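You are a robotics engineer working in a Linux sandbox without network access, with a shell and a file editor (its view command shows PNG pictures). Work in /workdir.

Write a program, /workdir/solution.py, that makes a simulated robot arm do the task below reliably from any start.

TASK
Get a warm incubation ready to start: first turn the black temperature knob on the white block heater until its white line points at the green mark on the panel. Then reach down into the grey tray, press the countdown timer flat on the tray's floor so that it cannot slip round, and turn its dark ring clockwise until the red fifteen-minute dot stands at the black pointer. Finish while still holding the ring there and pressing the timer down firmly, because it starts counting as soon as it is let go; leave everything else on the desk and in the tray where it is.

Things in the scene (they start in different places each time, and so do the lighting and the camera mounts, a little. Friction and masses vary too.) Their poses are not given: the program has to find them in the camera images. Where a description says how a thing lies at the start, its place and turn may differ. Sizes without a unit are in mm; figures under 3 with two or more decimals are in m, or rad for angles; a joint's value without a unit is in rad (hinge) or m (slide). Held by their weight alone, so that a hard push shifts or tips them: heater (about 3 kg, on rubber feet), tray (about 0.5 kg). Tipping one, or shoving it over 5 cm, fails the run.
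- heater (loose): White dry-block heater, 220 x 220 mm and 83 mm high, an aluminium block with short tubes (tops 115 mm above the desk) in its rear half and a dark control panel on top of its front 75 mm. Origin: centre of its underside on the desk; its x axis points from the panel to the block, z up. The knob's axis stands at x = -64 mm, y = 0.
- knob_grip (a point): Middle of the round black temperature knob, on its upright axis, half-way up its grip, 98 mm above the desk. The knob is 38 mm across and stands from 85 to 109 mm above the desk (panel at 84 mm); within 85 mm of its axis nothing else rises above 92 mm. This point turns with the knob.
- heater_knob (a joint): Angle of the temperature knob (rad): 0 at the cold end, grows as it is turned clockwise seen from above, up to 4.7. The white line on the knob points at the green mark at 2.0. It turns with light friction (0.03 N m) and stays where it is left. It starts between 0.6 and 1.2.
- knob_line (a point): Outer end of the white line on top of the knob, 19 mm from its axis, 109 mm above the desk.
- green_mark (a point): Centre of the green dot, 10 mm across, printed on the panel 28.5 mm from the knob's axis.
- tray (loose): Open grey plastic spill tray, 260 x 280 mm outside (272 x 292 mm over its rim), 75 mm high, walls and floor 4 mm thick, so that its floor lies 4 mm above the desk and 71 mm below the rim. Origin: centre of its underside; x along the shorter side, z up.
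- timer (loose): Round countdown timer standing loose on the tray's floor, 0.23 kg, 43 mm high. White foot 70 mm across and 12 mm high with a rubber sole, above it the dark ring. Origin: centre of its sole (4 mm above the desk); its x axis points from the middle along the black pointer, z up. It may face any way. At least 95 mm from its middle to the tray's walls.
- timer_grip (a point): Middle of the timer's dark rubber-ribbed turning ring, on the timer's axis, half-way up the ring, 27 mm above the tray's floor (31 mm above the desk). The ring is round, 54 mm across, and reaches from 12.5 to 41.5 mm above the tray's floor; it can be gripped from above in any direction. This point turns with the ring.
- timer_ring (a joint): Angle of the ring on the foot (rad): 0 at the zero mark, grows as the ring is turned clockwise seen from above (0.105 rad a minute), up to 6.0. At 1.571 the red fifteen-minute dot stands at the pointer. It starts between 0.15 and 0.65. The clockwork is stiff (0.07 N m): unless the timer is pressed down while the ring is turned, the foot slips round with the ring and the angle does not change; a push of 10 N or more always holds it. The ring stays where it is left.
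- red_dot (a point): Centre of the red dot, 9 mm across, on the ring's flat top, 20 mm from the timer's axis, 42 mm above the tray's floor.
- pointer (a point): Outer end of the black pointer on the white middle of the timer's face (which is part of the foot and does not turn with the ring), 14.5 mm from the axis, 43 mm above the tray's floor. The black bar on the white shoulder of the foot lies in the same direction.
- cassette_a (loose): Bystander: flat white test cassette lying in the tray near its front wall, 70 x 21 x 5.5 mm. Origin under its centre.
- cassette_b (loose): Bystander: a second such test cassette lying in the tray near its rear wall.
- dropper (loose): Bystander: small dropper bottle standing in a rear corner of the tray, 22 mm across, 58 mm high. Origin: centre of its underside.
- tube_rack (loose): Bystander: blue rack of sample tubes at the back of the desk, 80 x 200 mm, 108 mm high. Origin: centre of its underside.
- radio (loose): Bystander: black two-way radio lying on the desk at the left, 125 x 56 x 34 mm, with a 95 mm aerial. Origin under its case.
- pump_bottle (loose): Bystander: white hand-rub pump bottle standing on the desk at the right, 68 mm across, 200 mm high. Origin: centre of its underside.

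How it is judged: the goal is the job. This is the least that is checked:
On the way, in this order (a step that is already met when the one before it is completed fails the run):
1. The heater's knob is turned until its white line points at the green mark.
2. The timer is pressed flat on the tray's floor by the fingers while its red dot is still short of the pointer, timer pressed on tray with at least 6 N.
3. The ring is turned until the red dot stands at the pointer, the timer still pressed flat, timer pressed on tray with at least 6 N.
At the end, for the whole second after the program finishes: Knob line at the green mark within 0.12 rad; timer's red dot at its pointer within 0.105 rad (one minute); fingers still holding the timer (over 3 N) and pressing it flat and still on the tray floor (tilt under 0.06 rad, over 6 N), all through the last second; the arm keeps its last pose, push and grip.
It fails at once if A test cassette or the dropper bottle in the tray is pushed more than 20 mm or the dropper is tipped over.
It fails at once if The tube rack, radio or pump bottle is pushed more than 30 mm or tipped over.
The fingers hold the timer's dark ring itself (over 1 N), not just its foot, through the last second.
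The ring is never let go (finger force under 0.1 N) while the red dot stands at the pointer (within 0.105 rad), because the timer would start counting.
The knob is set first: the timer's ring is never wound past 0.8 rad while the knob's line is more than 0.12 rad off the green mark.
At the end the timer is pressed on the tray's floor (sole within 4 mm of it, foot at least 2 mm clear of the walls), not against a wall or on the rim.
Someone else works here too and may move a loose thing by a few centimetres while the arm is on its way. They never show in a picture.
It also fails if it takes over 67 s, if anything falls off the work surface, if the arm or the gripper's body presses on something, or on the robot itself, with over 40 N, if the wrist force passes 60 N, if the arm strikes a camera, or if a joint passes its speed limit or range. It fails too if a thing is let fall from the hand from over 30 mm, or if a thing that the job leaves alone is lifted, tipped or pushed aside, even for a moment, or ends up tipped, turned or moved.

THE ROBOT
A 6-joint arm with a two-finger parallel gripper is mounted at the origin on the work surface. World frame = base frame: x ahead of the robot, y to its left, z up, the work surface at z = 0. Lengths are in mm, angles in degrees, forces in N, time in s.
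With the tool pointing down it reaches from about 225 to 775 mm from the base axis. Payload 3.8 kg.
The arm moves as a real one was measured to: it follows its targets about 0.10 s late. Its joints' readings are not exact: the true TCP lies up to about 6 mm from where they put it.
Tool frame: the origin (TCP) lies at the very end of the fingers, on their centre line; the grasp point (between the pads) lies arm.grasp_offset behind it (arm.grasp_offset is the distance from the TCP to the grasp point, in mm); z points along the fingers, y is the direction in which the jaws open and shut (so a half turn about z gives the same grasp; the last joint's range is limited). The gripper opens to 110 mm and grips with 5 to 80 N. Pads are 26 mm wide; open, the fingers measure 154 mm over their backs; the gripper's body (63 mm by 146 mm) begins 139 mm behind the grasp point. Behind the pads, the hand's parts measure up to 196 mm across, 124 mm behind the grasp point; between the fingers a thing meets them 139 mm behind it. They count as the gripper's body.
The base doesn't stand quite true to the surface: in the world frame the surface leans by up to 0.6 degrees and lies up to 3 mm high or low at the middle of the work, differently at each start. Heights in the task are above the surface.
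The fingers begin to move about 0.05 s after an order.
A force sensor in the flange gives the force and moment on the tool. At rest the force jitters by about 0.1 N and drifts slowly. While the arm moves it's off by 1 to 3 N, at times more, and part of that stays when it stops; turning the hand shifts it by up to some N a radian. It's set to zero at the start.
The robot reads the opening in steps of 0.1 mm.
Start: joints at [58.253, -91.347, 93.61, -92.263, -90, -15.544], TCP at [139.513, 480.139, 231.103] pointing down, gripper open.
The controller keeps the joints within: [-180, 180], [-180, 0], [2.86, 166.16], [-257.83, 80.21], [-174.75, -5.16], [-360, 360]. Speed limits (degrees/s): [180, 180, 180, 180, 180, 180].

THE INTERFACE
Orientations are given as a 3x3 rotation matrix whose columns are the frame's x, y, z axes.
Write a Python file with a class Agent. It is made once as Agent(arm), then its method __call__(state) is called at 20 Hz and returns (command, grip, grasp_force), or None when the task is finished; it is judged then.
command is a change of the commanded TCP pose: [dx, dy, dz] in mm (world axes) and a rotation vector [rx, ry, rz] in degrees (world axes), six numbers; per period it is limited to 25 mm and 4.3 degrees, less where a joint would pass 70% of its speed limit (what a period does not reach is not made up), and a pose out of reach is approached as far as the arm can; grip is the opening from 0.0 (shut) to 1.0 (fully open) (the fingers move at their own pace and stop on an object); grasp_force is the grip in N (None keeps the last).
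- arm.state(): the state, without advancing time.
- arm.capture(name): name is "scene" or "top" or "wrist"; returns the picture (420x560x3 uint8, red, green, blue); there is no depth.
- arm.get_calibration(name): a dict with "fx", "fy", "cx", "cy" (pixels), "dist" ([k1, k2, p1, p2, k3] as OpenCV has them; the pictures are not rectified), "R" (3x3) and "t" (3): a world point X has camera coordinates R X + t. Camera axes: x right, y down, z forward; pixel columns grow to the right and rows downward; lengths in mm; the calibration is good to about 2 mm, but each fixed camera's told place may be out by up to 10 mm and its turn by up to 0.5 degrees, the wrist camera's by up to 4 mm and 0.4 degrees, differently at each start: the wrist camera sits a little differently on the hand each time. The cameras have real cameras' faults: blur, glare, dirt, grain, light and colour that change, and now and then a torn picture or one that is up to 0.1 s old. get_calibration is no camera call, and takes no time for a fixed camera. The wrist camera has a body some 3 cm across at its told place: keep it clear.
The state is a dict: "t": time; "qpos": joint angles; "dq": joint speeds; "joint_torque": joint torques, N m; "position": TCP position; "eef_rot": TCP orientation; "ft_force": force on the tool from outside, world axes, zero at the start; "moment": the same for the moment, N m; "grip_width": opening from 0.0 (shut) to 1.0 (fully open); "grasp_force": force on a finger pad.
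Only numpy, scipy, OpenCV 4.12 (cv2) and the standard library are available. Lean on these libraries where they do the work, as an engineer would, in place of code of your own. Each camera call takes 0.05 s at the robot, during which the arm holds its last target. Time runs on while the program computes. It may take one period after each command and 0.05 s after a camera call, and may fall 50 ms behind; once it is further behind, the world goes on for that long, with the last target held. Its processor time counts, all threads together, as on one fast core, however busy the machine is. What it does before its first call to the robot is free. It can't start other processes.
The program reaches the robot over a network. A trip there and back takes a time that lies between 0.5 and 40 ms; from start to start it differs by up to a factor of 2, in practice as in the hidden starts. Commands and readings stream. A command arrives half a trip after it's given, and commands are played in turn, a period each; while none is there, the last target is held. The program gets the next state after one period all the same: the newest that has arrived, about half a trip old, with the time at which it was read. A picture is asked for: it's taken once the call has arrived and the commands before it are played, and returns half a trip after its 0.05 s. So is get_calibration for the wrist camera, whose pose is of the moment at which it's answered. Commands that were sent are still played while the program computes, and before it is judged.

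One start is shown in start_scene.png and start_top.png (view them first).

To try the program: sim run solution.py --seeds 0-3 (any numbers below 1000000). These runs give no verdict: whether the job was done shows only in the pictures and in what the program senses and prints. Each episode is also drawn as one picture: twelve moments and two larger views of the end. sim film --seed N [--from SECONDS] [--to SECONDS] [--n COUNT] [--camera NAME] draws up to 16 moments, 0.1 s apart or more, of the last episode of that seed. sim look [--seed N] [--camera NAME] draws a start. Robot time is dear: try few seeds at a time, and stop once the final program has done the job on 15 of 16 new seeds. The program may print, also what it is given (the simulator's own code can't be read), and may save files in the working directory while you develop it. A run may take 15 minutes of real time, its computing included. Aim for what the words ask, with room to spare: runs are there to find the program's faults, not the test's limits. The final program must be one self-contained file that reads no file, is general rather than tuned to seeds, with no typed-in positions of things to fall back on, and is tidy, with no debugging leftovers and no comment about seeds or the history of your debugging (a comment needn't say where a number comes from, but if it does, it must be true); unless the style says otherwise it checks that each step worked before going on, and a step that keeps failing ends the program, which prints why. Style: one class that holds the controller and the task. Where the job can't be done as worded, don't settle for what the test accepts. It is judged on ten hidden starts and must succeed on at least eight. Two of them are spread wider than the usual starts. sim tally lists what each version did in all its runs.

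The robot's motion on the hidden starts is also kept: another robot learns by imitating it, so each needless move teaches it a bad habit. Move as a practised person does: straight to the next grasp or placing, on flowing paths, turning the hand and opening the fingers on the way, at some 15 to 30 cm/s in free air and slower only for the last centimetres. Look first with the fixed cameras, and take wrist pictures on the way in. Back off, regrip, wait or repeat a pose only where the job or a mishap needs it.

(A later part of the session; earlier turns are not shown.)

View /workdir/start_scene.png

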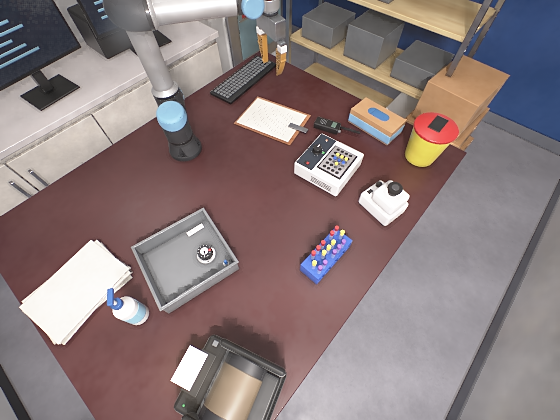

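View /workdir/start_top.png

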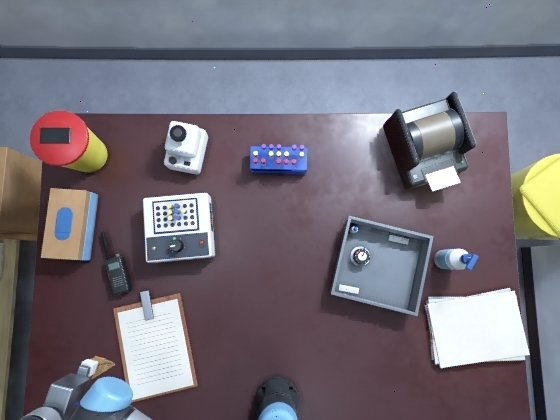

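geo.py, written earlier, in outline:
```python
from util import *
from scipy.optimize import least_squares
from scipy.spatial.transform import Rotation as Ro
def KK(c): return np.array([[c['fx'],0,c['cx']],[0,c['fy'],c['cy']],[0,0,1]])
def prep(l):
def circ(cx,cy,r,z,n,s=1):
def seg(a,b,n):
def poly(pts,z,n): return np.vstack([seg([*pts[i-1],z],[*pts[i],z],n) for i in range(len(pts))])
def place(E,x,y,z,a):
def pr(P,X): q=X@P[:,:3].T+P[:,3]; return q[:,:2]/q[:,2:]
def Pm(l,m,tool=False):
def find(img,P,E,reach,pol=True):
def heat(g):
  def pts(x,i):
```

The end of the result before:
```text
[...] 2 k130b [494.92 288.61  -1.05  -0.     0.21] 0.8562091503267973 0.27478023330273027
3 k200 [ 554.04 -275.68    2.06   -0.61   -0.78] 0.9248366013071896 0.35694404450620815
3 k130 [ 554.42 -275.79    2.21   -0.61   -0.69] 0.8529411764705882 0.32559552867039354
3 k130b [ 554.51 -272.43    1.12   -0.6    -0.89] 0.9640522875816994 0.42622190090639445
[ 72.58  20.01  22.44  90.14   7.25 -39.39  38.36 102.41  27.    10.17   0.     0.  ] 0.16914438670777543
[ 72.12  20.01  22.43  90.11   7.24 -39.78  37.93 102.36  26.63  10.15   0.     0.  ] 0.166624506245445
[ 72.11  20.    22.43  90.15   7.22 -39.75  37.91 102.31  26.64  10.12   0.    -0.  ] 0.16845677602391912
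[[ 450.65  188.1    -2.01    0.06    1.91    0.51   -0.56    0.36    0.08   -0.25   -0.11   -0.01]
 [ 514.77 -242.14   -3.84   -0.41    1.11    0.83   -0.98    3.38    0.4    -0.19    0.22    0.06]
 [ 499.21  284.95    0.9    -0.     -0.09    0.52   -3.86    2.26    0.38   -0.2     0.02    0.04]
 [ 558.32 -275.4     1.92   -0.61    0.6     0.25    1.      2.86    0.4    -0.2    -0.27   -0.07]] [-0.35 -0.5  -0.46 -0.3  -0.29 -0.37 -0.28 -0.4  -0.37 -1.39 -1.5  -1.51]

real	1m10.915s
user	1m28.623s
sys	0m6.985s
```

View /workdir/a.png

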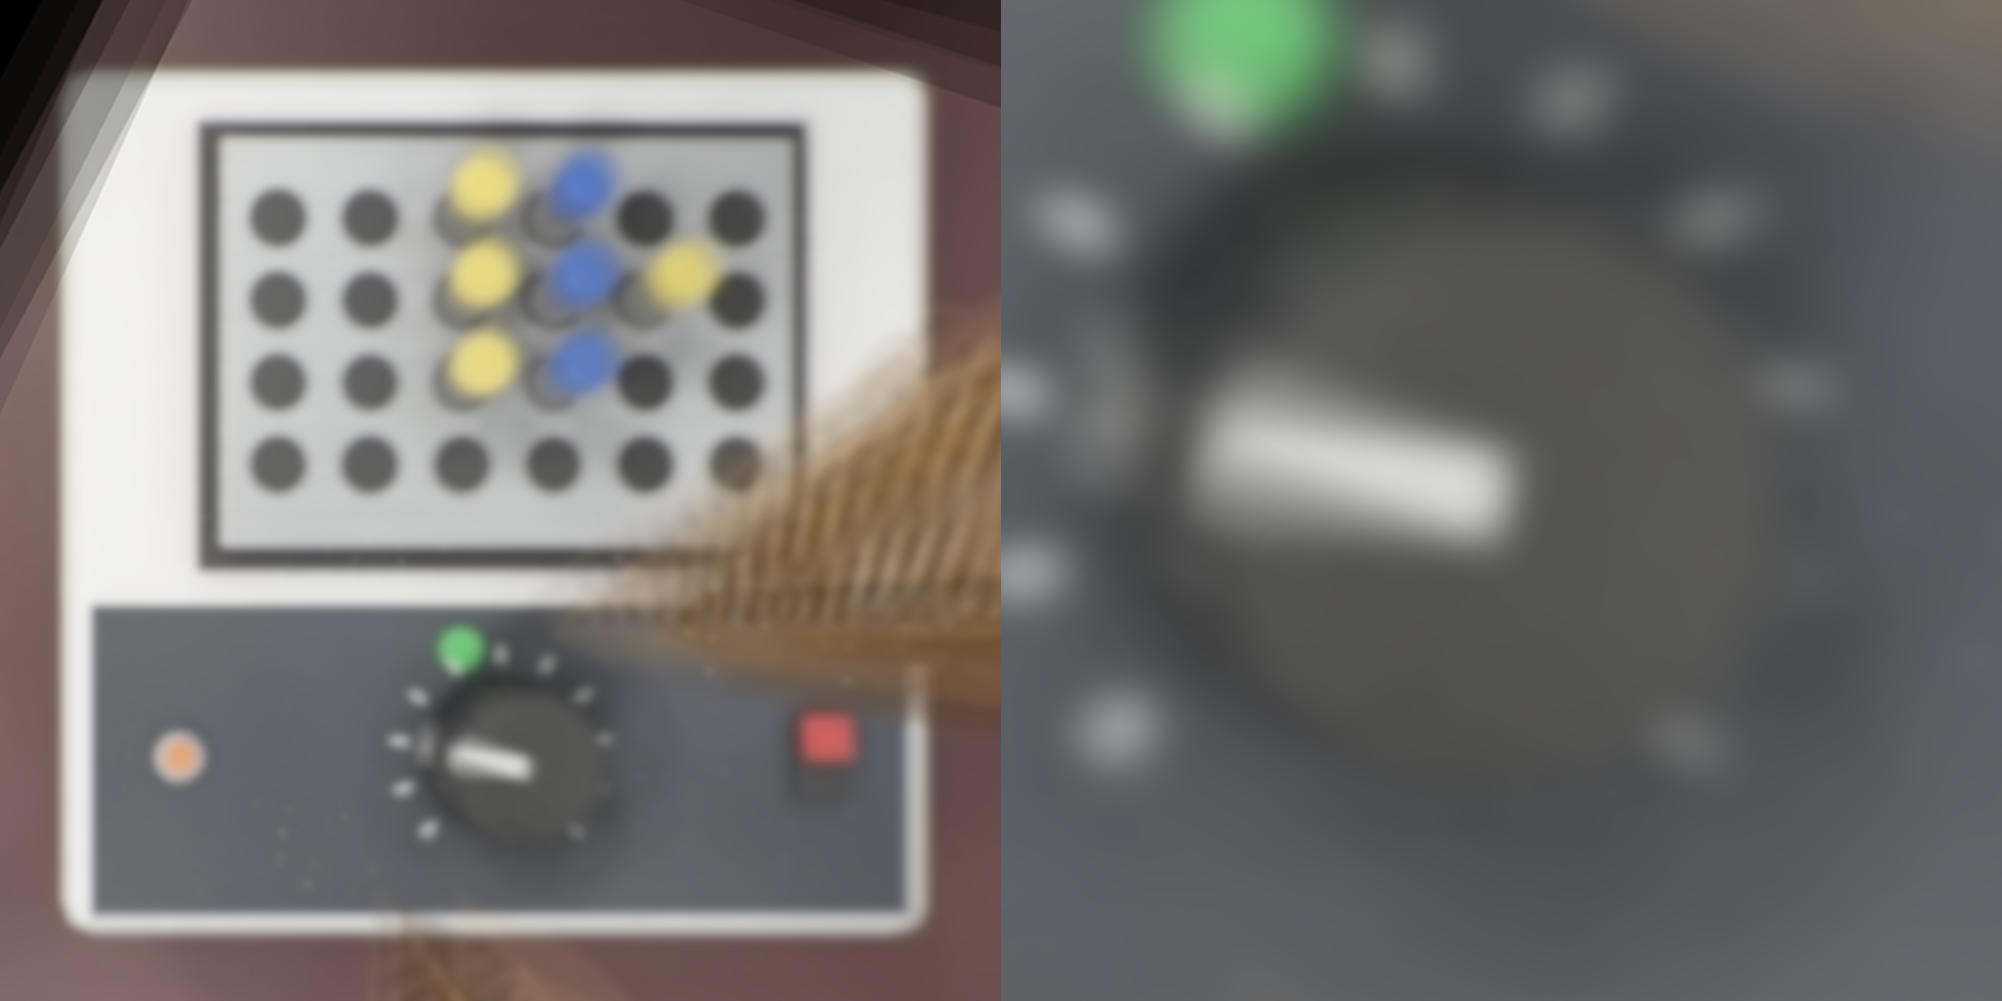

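```bash
cd /workdir; cat > geo2.py <<'E'
from geo import *
x=np.load('data/ba.npy');M=x[12:60].reshape(4,12)[:,6:]
l=W[0]['log'][5];P=Pm(l,M[0],True)
def bp(u,ax,val):
    C=-np.linalg.solve(P[:,:3],P[:,3]);d=np.linalg.solve(P[:,:3],[*u,1]);return C+d*(val-C[ax])/d[ax]
print(bp((217,230),2,0),bp((217.5,267.5),2,0),bp((160,412.5),1,38.5),bp((98.8,285.5),0,-13),bp((345,230),2,0),bp((344.5,266),2,0),bp((407,412),1,-38.5),bp((457,286),0,-13))
def fing(g,w):
    o=[]
    for s in(1,-1):
        f=lambda p:[p[0],s*(p[1]+w/2),p[2]]
        o+=[seg(f((g[0],g[1],-3)),f((g[2],g[3],-60)),24),seg(f((-8,g[4],0)),f((8,g[4],0)),10),seg(f((g[5],g[4],-3)),f((g[6],g[7],-70)),24)]
    return np.vstack(o)
g=np.array([-11,3,-13,22,0,11,13,0.])
L=[(i,l) for i,w in enumerate(W) for l in w['log']]
x=np.r_[g,M.ravel()]
for reach in (6,4,3,2,2):
    obs=[find(l['u'],Pm(l,x[8+6*i:14+6*i],True),fing(x[:8],l['st']['grip_width']*110),reach,False) for i,l in L]
    def res(x):
        o=[ok*((pr(Pm(l,x[8+6*i:14+6*i],True),fing(x[:8],l['st']['grip_width']*110)[:,:3])-q)*n).sum(1) for (i,l),(q,n,ok) in zip(L,obs)]
        m=x[8:].reshape(4,6);d=m-M
        o+=[(d[:,0]+d[:,4]*4.5)*2,(d[:,1]-d[:,3]*4.5)*2,(m/[2,2,2,.25,.25,.25]*.5).ravel(),(x[:8]-g)*.05]
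        return np.concatenate(o)
    r=least_squares(res,x,loss='cauchy',f_scale=.5,x_scale='jac',max_nfev=15);x=r.x
    print(x[:8],np.median(abs(r.fun)))
m=x[8:].reshape(4,6);print(m);eff=lambda m:np.c_[m[...,0]+m[...,4]*4.5,m[...,1]-m[...,3]*4.5,m[...,2]]
print(np.c_[eff(m),eff(M)]);G=x[:8];np.save('data/m.npy',m)
ims=[]
for i,l in L:
    mm=np.zeros(6);E=fing(G,l['st']['grip_width']*110)
    for reach in(8,4,2,2):
        q,n,ok=find(l['u'],Pm(l,mm,True),E,reach,False)
        r=least_squares(lambda m:np.r_[ok*((pr(Pm(l,m,True),E[:,:3])-q)*n).sum(1),m/[2,2,2,.25,.25,.25]*.7],mm,loss='cauchy',f_scale=.5);mm=r.x
    print(i,l['tag'],eff(mm)-eff(m[i]),((abs(r.fun[:-6])<1)*ok).mean().round(2))
    if l['tag'] in('k130','t70'):
        im=cv2.resize(l['u'][200:420,80:480],None,fx=2,fy=2).clip(0,255).astype(np.uint8)
        for p in pr(Pm(l,mm,True),E[:,:3]): cv2.circle(im,tuple(np.round((p-[80,200]+.25)*2).astype(int)),1,(0,255,0),-1)
        ims.append(im)
save('a.png',mosaic(ims,2))
E
time python3 geo2.py
```

View /workdir/a.png

```text
[-12.22  38.66   0.  ] [12.04 39.3   0.  ] [  12.73   38.5  -118.88] [-13.    72.72 -80.61] [-12.17 -38.95   0.  ] [ 11.11 -39.56   0.  ] [  10.35  -38.5  -121.51] [-13.   -69.72 -81.36]
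[-14.07  -0.16 -14.65  23.6   -0.19  12.47  13.27   0.03] 0.5450088183088393
[-15.2   -2.6  -14.58  26.35  -0.23  12.21  13.51   0.17] 0.5639904717830606
[-15.35  -3.03 -14.5   26.6   -0.18  12.25  13.41   0.18] 0.523866012364822
[-15.77  -4.06 -14.76  26.01  -0.2   12.25  13.39   0.14] 0.46599280786149333
[-15.08  -2.69 -15.28  24.91  -0.18  12.21  13.41   0.14] 0.4466097458397979
[[-0.43 -0.37 -2.18 -0.59 -0.11  0.04]
 [-1.25  2.68  0.36 -0.33  0.28  0.07]
 [-4.73  3.19 -1.3   0.04  0.17 -0.36]
 [ 1.56  4.11 -2.81  0.05 -0.42 -0.43]]
[[-0.9   2.29 -2.18 -1.07  1.48  0.08]
 [-0.    4.15  0.36  0.02  4.24  0.4 ]
 [-3.94  2.99 -1.3  -3.75  3.16  0.38]
 [-0.34  3.89 -2.81 -0.2   3.77  0.4 ]]
0 start [[ 0.04 -0.12  0.18]] 0.86
0 k200 [[ 0.07 -0.83 -0.19]] 0.81
0 k130 [[ 0.55 -0.79  0.71]] 0.74
0 k130b [[-0.35 -2.83  2.95]] 0.81
0 t160 [[-0.02  0.16 -1.17]] 0.7
0 t70 [[-0.15 -0.99 -0.59]] 0.72
0 t70b [[ 0.94 -0.84 -6.59]] 0.68
1 start [[ 0.25 -0.26  0.35]] 0.87
1 k200 [[ -1.52  -1.61 -10.24]] 0.68
1 k130 [[-0.28 -1.37 -1.06]] 0.73
1 k130b [[-0.41  0.24 -0.89]] 0.74
1 t160 [[ 0.1  -0.33 -0.6 ]] 0.73
1 t70 [[-0.26  0.62  0.99]] 0.76
1 t70b [[-0.64 -0.14  4.07]] 0.71
2 start [[ 1.07 -0.2   2.93]] 0.8
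2 k200 [[-0.35 -0.13 -3.94]] 0.75
2 k130 [[-1.19  0.1  -7.21]] 0.81
2 k130b [[  5.7   -1.39 -47.56]] 0.59
2 t160 [[ 0.18 -0.43 -0.21]] 0.91
2 t70 [[-0.09  0.34 -1.25]] 0.79
2 t70b [[-0.18  0.16  1.87]] 0.84
3 start [[ 1.46 -0.61  3.81]] 0.77
3 k200 [[0.08 0.24 1.82]] 0.91
3 k130 [[0.15 0.1  1.95]] 0.81
3 k130b [[-0.41  0.11  2.04]] 0.83
3 t160 [[-0.03 -0.65 -1.23]] 0.86
3 t70 [[ 0.72 -0.02 -5.43]] 0.72
3 t70b [[ 0.22 -0.31 -3.64]] 0.79

real	0m34.555s
user	0m52.701s
sys	0m1.040s
```

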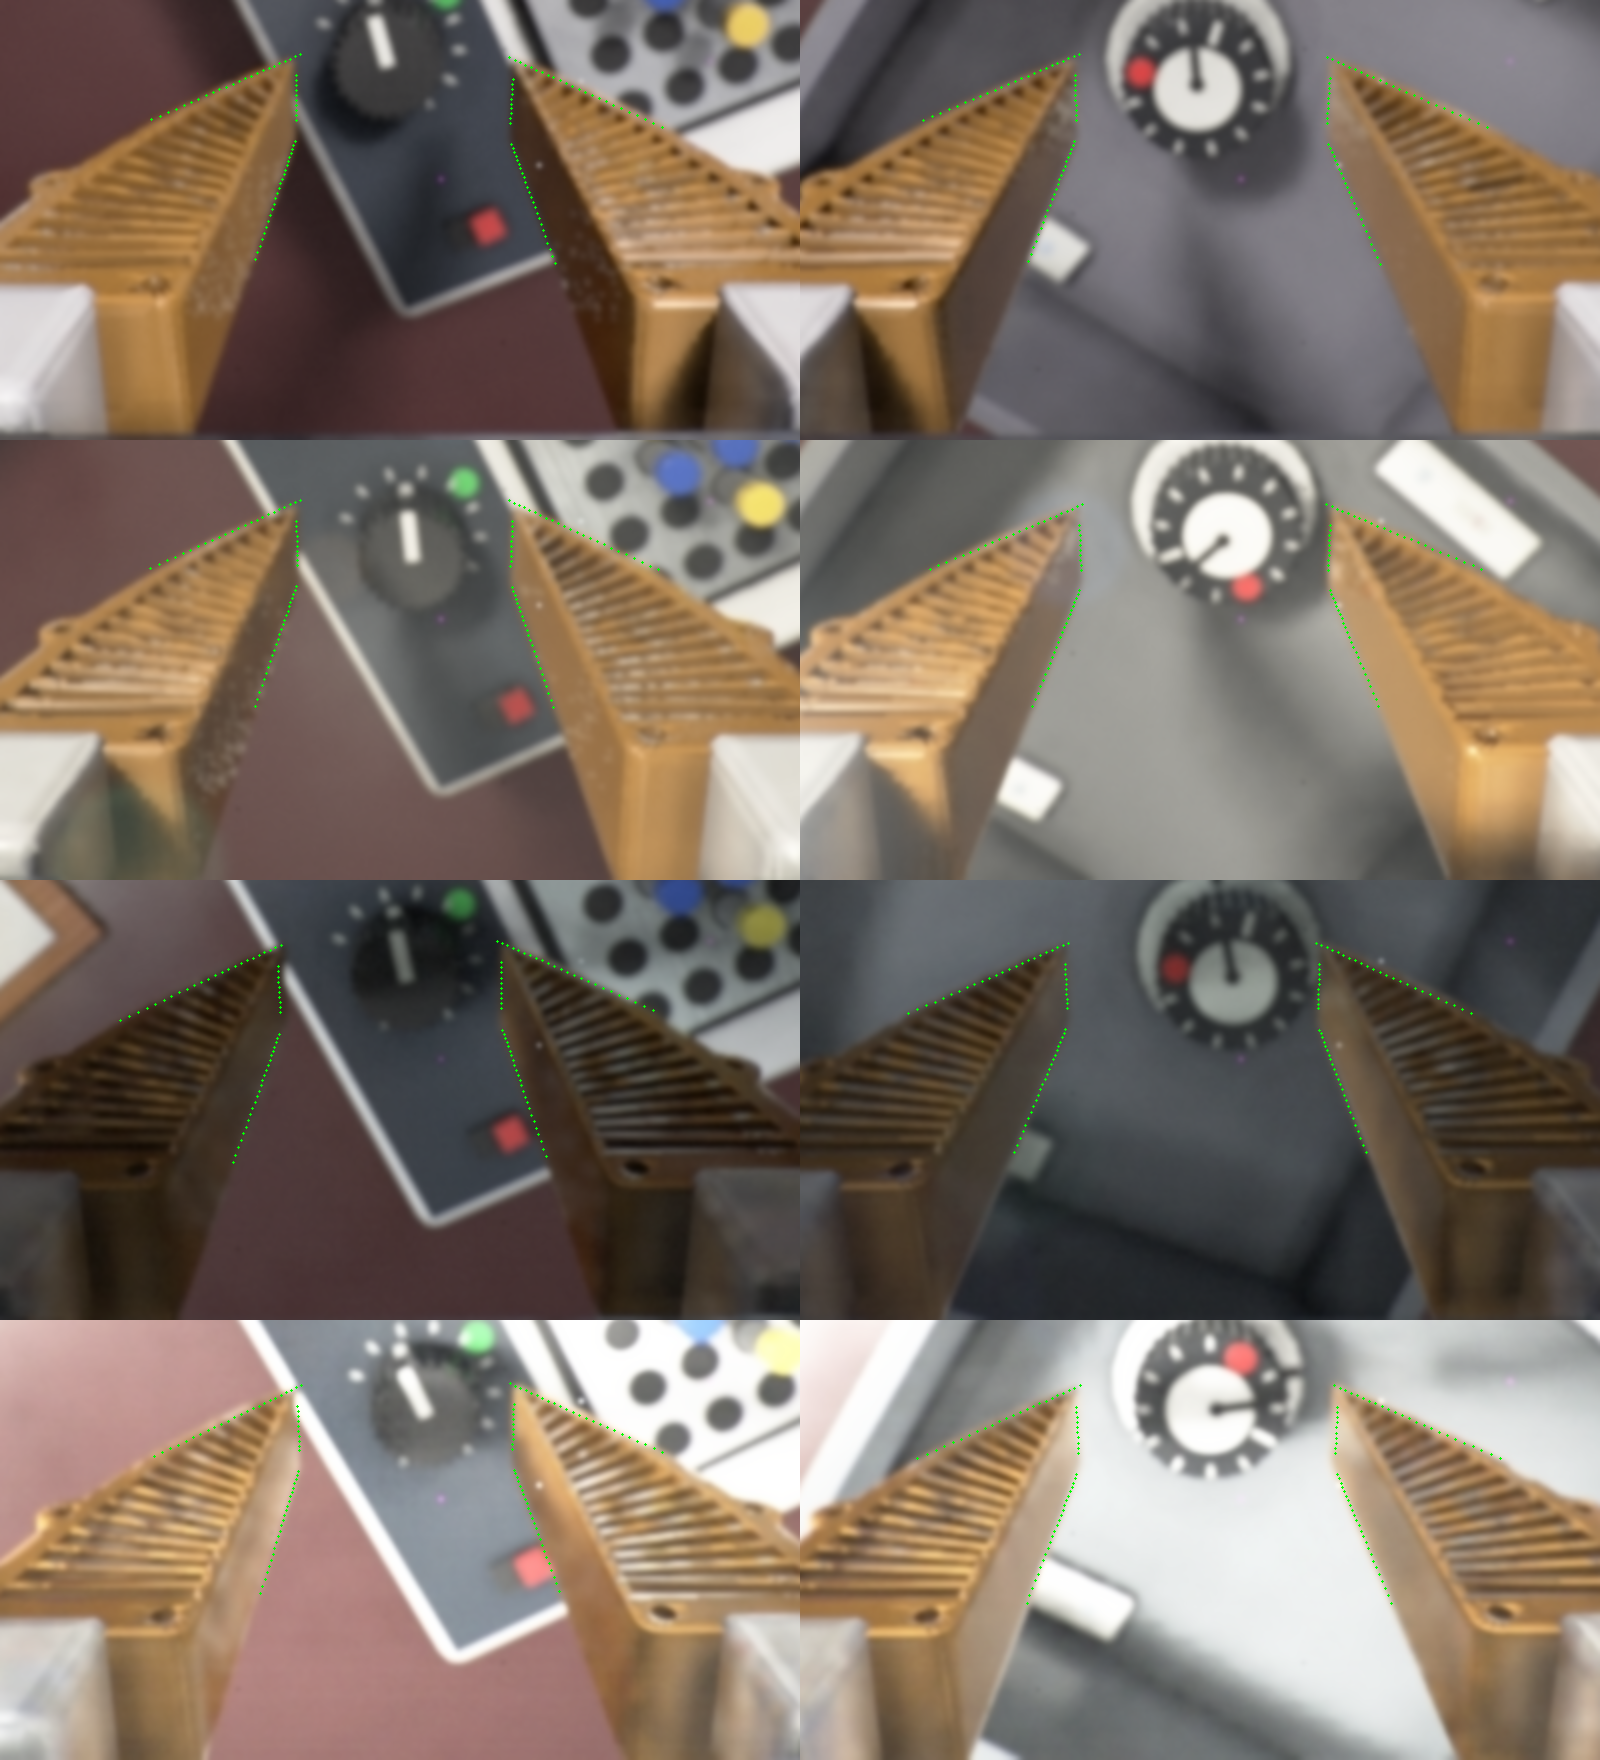

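```bash
cd /workdir; cat > geo2.py <<'E'
from geo import *
x=np.load('data/ba.npy');M=x[12:60].reshape(4,12)[:,6:]
eff=lambda m:np.c_[m[...,0]+m[...,4]*4.2,m[...,1]-m[...,3]*4.2,m[...,2]]
M=eff(M)
def fing(g,w):
    o=[]
    for s in(1,-1):
        f=lambda p:[p[0],s*(p[1]+w/2),p[2]]
        E=np.vstack([seg(f((-12.5,g[1],-35)),f((-12.5,g[0],-4)),12),seg(f((-12.5,g[2],-65)),f((-12.5,g[1],-35)),12),seg(f((-8,g[3],0)),f((8,g[3],0)),8),seg(f((g[4],g[3],-3)),f((g[5],g[3],-70)),24)])
        E[:,3:]*=-s; o.append(E)
    return np.vstack(o)
g=np.array([2,15,27.5,0,12.2,13.2])
L=[(i,l) for i,w in enumerate(W) for l in w['log']]
for i,l in L:
    c=l['u'][...,1]-l['u'][...,2]; l['c']=cv2.GaussianBlur(np.dstack([c,c,c])*3,(0,0),.8)
PP=lambda l,m:Pm(l,np.r_[m,0,0,0],True)
x=np.r_[g,M.ravel()]
for reach in (5,3,2,2):
    obs=[find(l['c'],PP(l,x[6+3*i:9+3*i]),fing(x[:6],l['st']['grip_width']*110),reach) for i,l in L]
    def res(x):
        o=[ok*((pr(PP(l,x[6+3*i:9+3*i]),fing(x[:6],l['st']['grip_width']*110)[:,:3])-q)*n).sum(1) for (i,l),(q,n,ok) in zip(L,obs)]
        m=x[6:].reshape(4,3);d=m-M
        return np.r_[np.concatenate(o),d[:,:2].mean(0)*30,m[:,2].mean()*30]
    r=least_squares(res,x,loss='soft_l1',f_scale=.5,x_scale='jac',max_nfev=15);x=r.x
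    print(x[:6],np.median(abs(r.fun)))
m=x[6:].reshape(4,3);print(np.c_[m,M]);G=x[:6]
ims=[]
for i,l in L:
    mm=np.zeros(3);E=fing(G,l['st']['grip_width']*110)
    for reach in(12,5,3,2):
        q,n,ok=find(l['c'],PP(l,mm),E,reach)
        r=least_squares(lambda m:np.r_[ok*((pr(PP(l,m),E[:,:3])-q)*n).sum(1),m/[3,3,1.5]],mm,loss='cauchy',f_scale=reach/4);mm=r.x
    print(i,l['tag'],mm-m[i],((abs(r.fun[:-3])<1)*ok).mean().round(2))
    if l['tag'] in('k130','t70'):
        im=cv2.resize(l['c'][200:420,80:480]+60,None,fx=2,fy=2).clip(0,255).astype(np.uint8)
        for p in pr(PP(l,mm),E[:,:3]): cv2.circle(im,tuple(np.round((p-[80,200]+.25)*2).astype(int)),1,(0,255,0),-1)
        ims.append(im)
save('a.png',mosaic(ims,2)[::1])
E
time python3 geo2.py
```

View /workdir/a.png

```text
[ 4.47 19.92 31.49  0.08 12.13 12.48] 0.3804885210095554
[ 5.38 20.51 30.94  0.1  12.19 12.46] 0.4287669276556812
[ 5.5  20.44 31.05  0.09 12.22 12.4 ] 0.4346291030862556
[ 5.54 20.39 31.04  0.09 12.25 12.38] 0.4321135632505101
[[-0.93  1.53 -1.23 -1.04  1.4   0.08]
 [-0.35  3.79  2.33 -0.05  4.18  0.4 ]
 [-3.66  3.28 -0.22 -3.76  3.1   0.38]
 [ 0.22  3.8  -0.91 -0.12  3.71  0.4 ]]
0 start [ 0.03 -0.02 -0.47] 0.75
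0 k200 [ 0.02 -0.    0.45] 0.97
0 k130 [ 0.05 -0.   -1.31] 0.92
0 k130b [-0.1  -0.06  1.22] 0.94
0 t160 [ 0.01 -0.16 -0.97] 0.88
0 t70 [ 0.08 -0.09 -1.23] 0.85
0 t70b [-0.03  0.34  0.43] 0.92
1 start [-0.23 -0.26  2.09] 0.77
1 k200 [ 0.08  0.   -1.45] 0.86
1 k130 [-0.02 -0.04 -1.17] 0.8
1 k130b [-0.12 -0.    3.29] 0.74
1 t160 [-0.07  0.14 -2.65] 0.84
1 t70 [ 0.06  0.03 -1.88] 0.79
1 t70b [0.03 0.12 0.73] 0.83
2 start [ 0.23 -0.05  0.11] 0.71
2 k200 [0.08 0.06 0.46] 0.92
2 k130 [-0.01 -0.1  -0.8 ] 0.76
2 k130b [-0.12 -0.13  0.26] 0.94
2 t160 [ 0.03 -0.01 -0.17] 0.9
2 t70 [0.09 0.   0.01] 0.9
2 t70b [-0.13  0.14  0.3 ] 0.93
3 start [ 0.28 -0.16  0.94] 0.87
3 k200 [-0.05 -0.02  1.71] 0.92
3 k130 [ 0.05 -0.11  0.64] 0.84
3 k130b [-0.12 -0.03  0.82] 0.81
3 t160 [-0.13 -0.05 -0.06] 0.88
3 t70 [-0.04  0.02 -1.93] 0.88
3 t70b [0.29 0.09 0.75] 0.8

real	0m16.740s
user	0m23.613s
sys	0m2.248s
```

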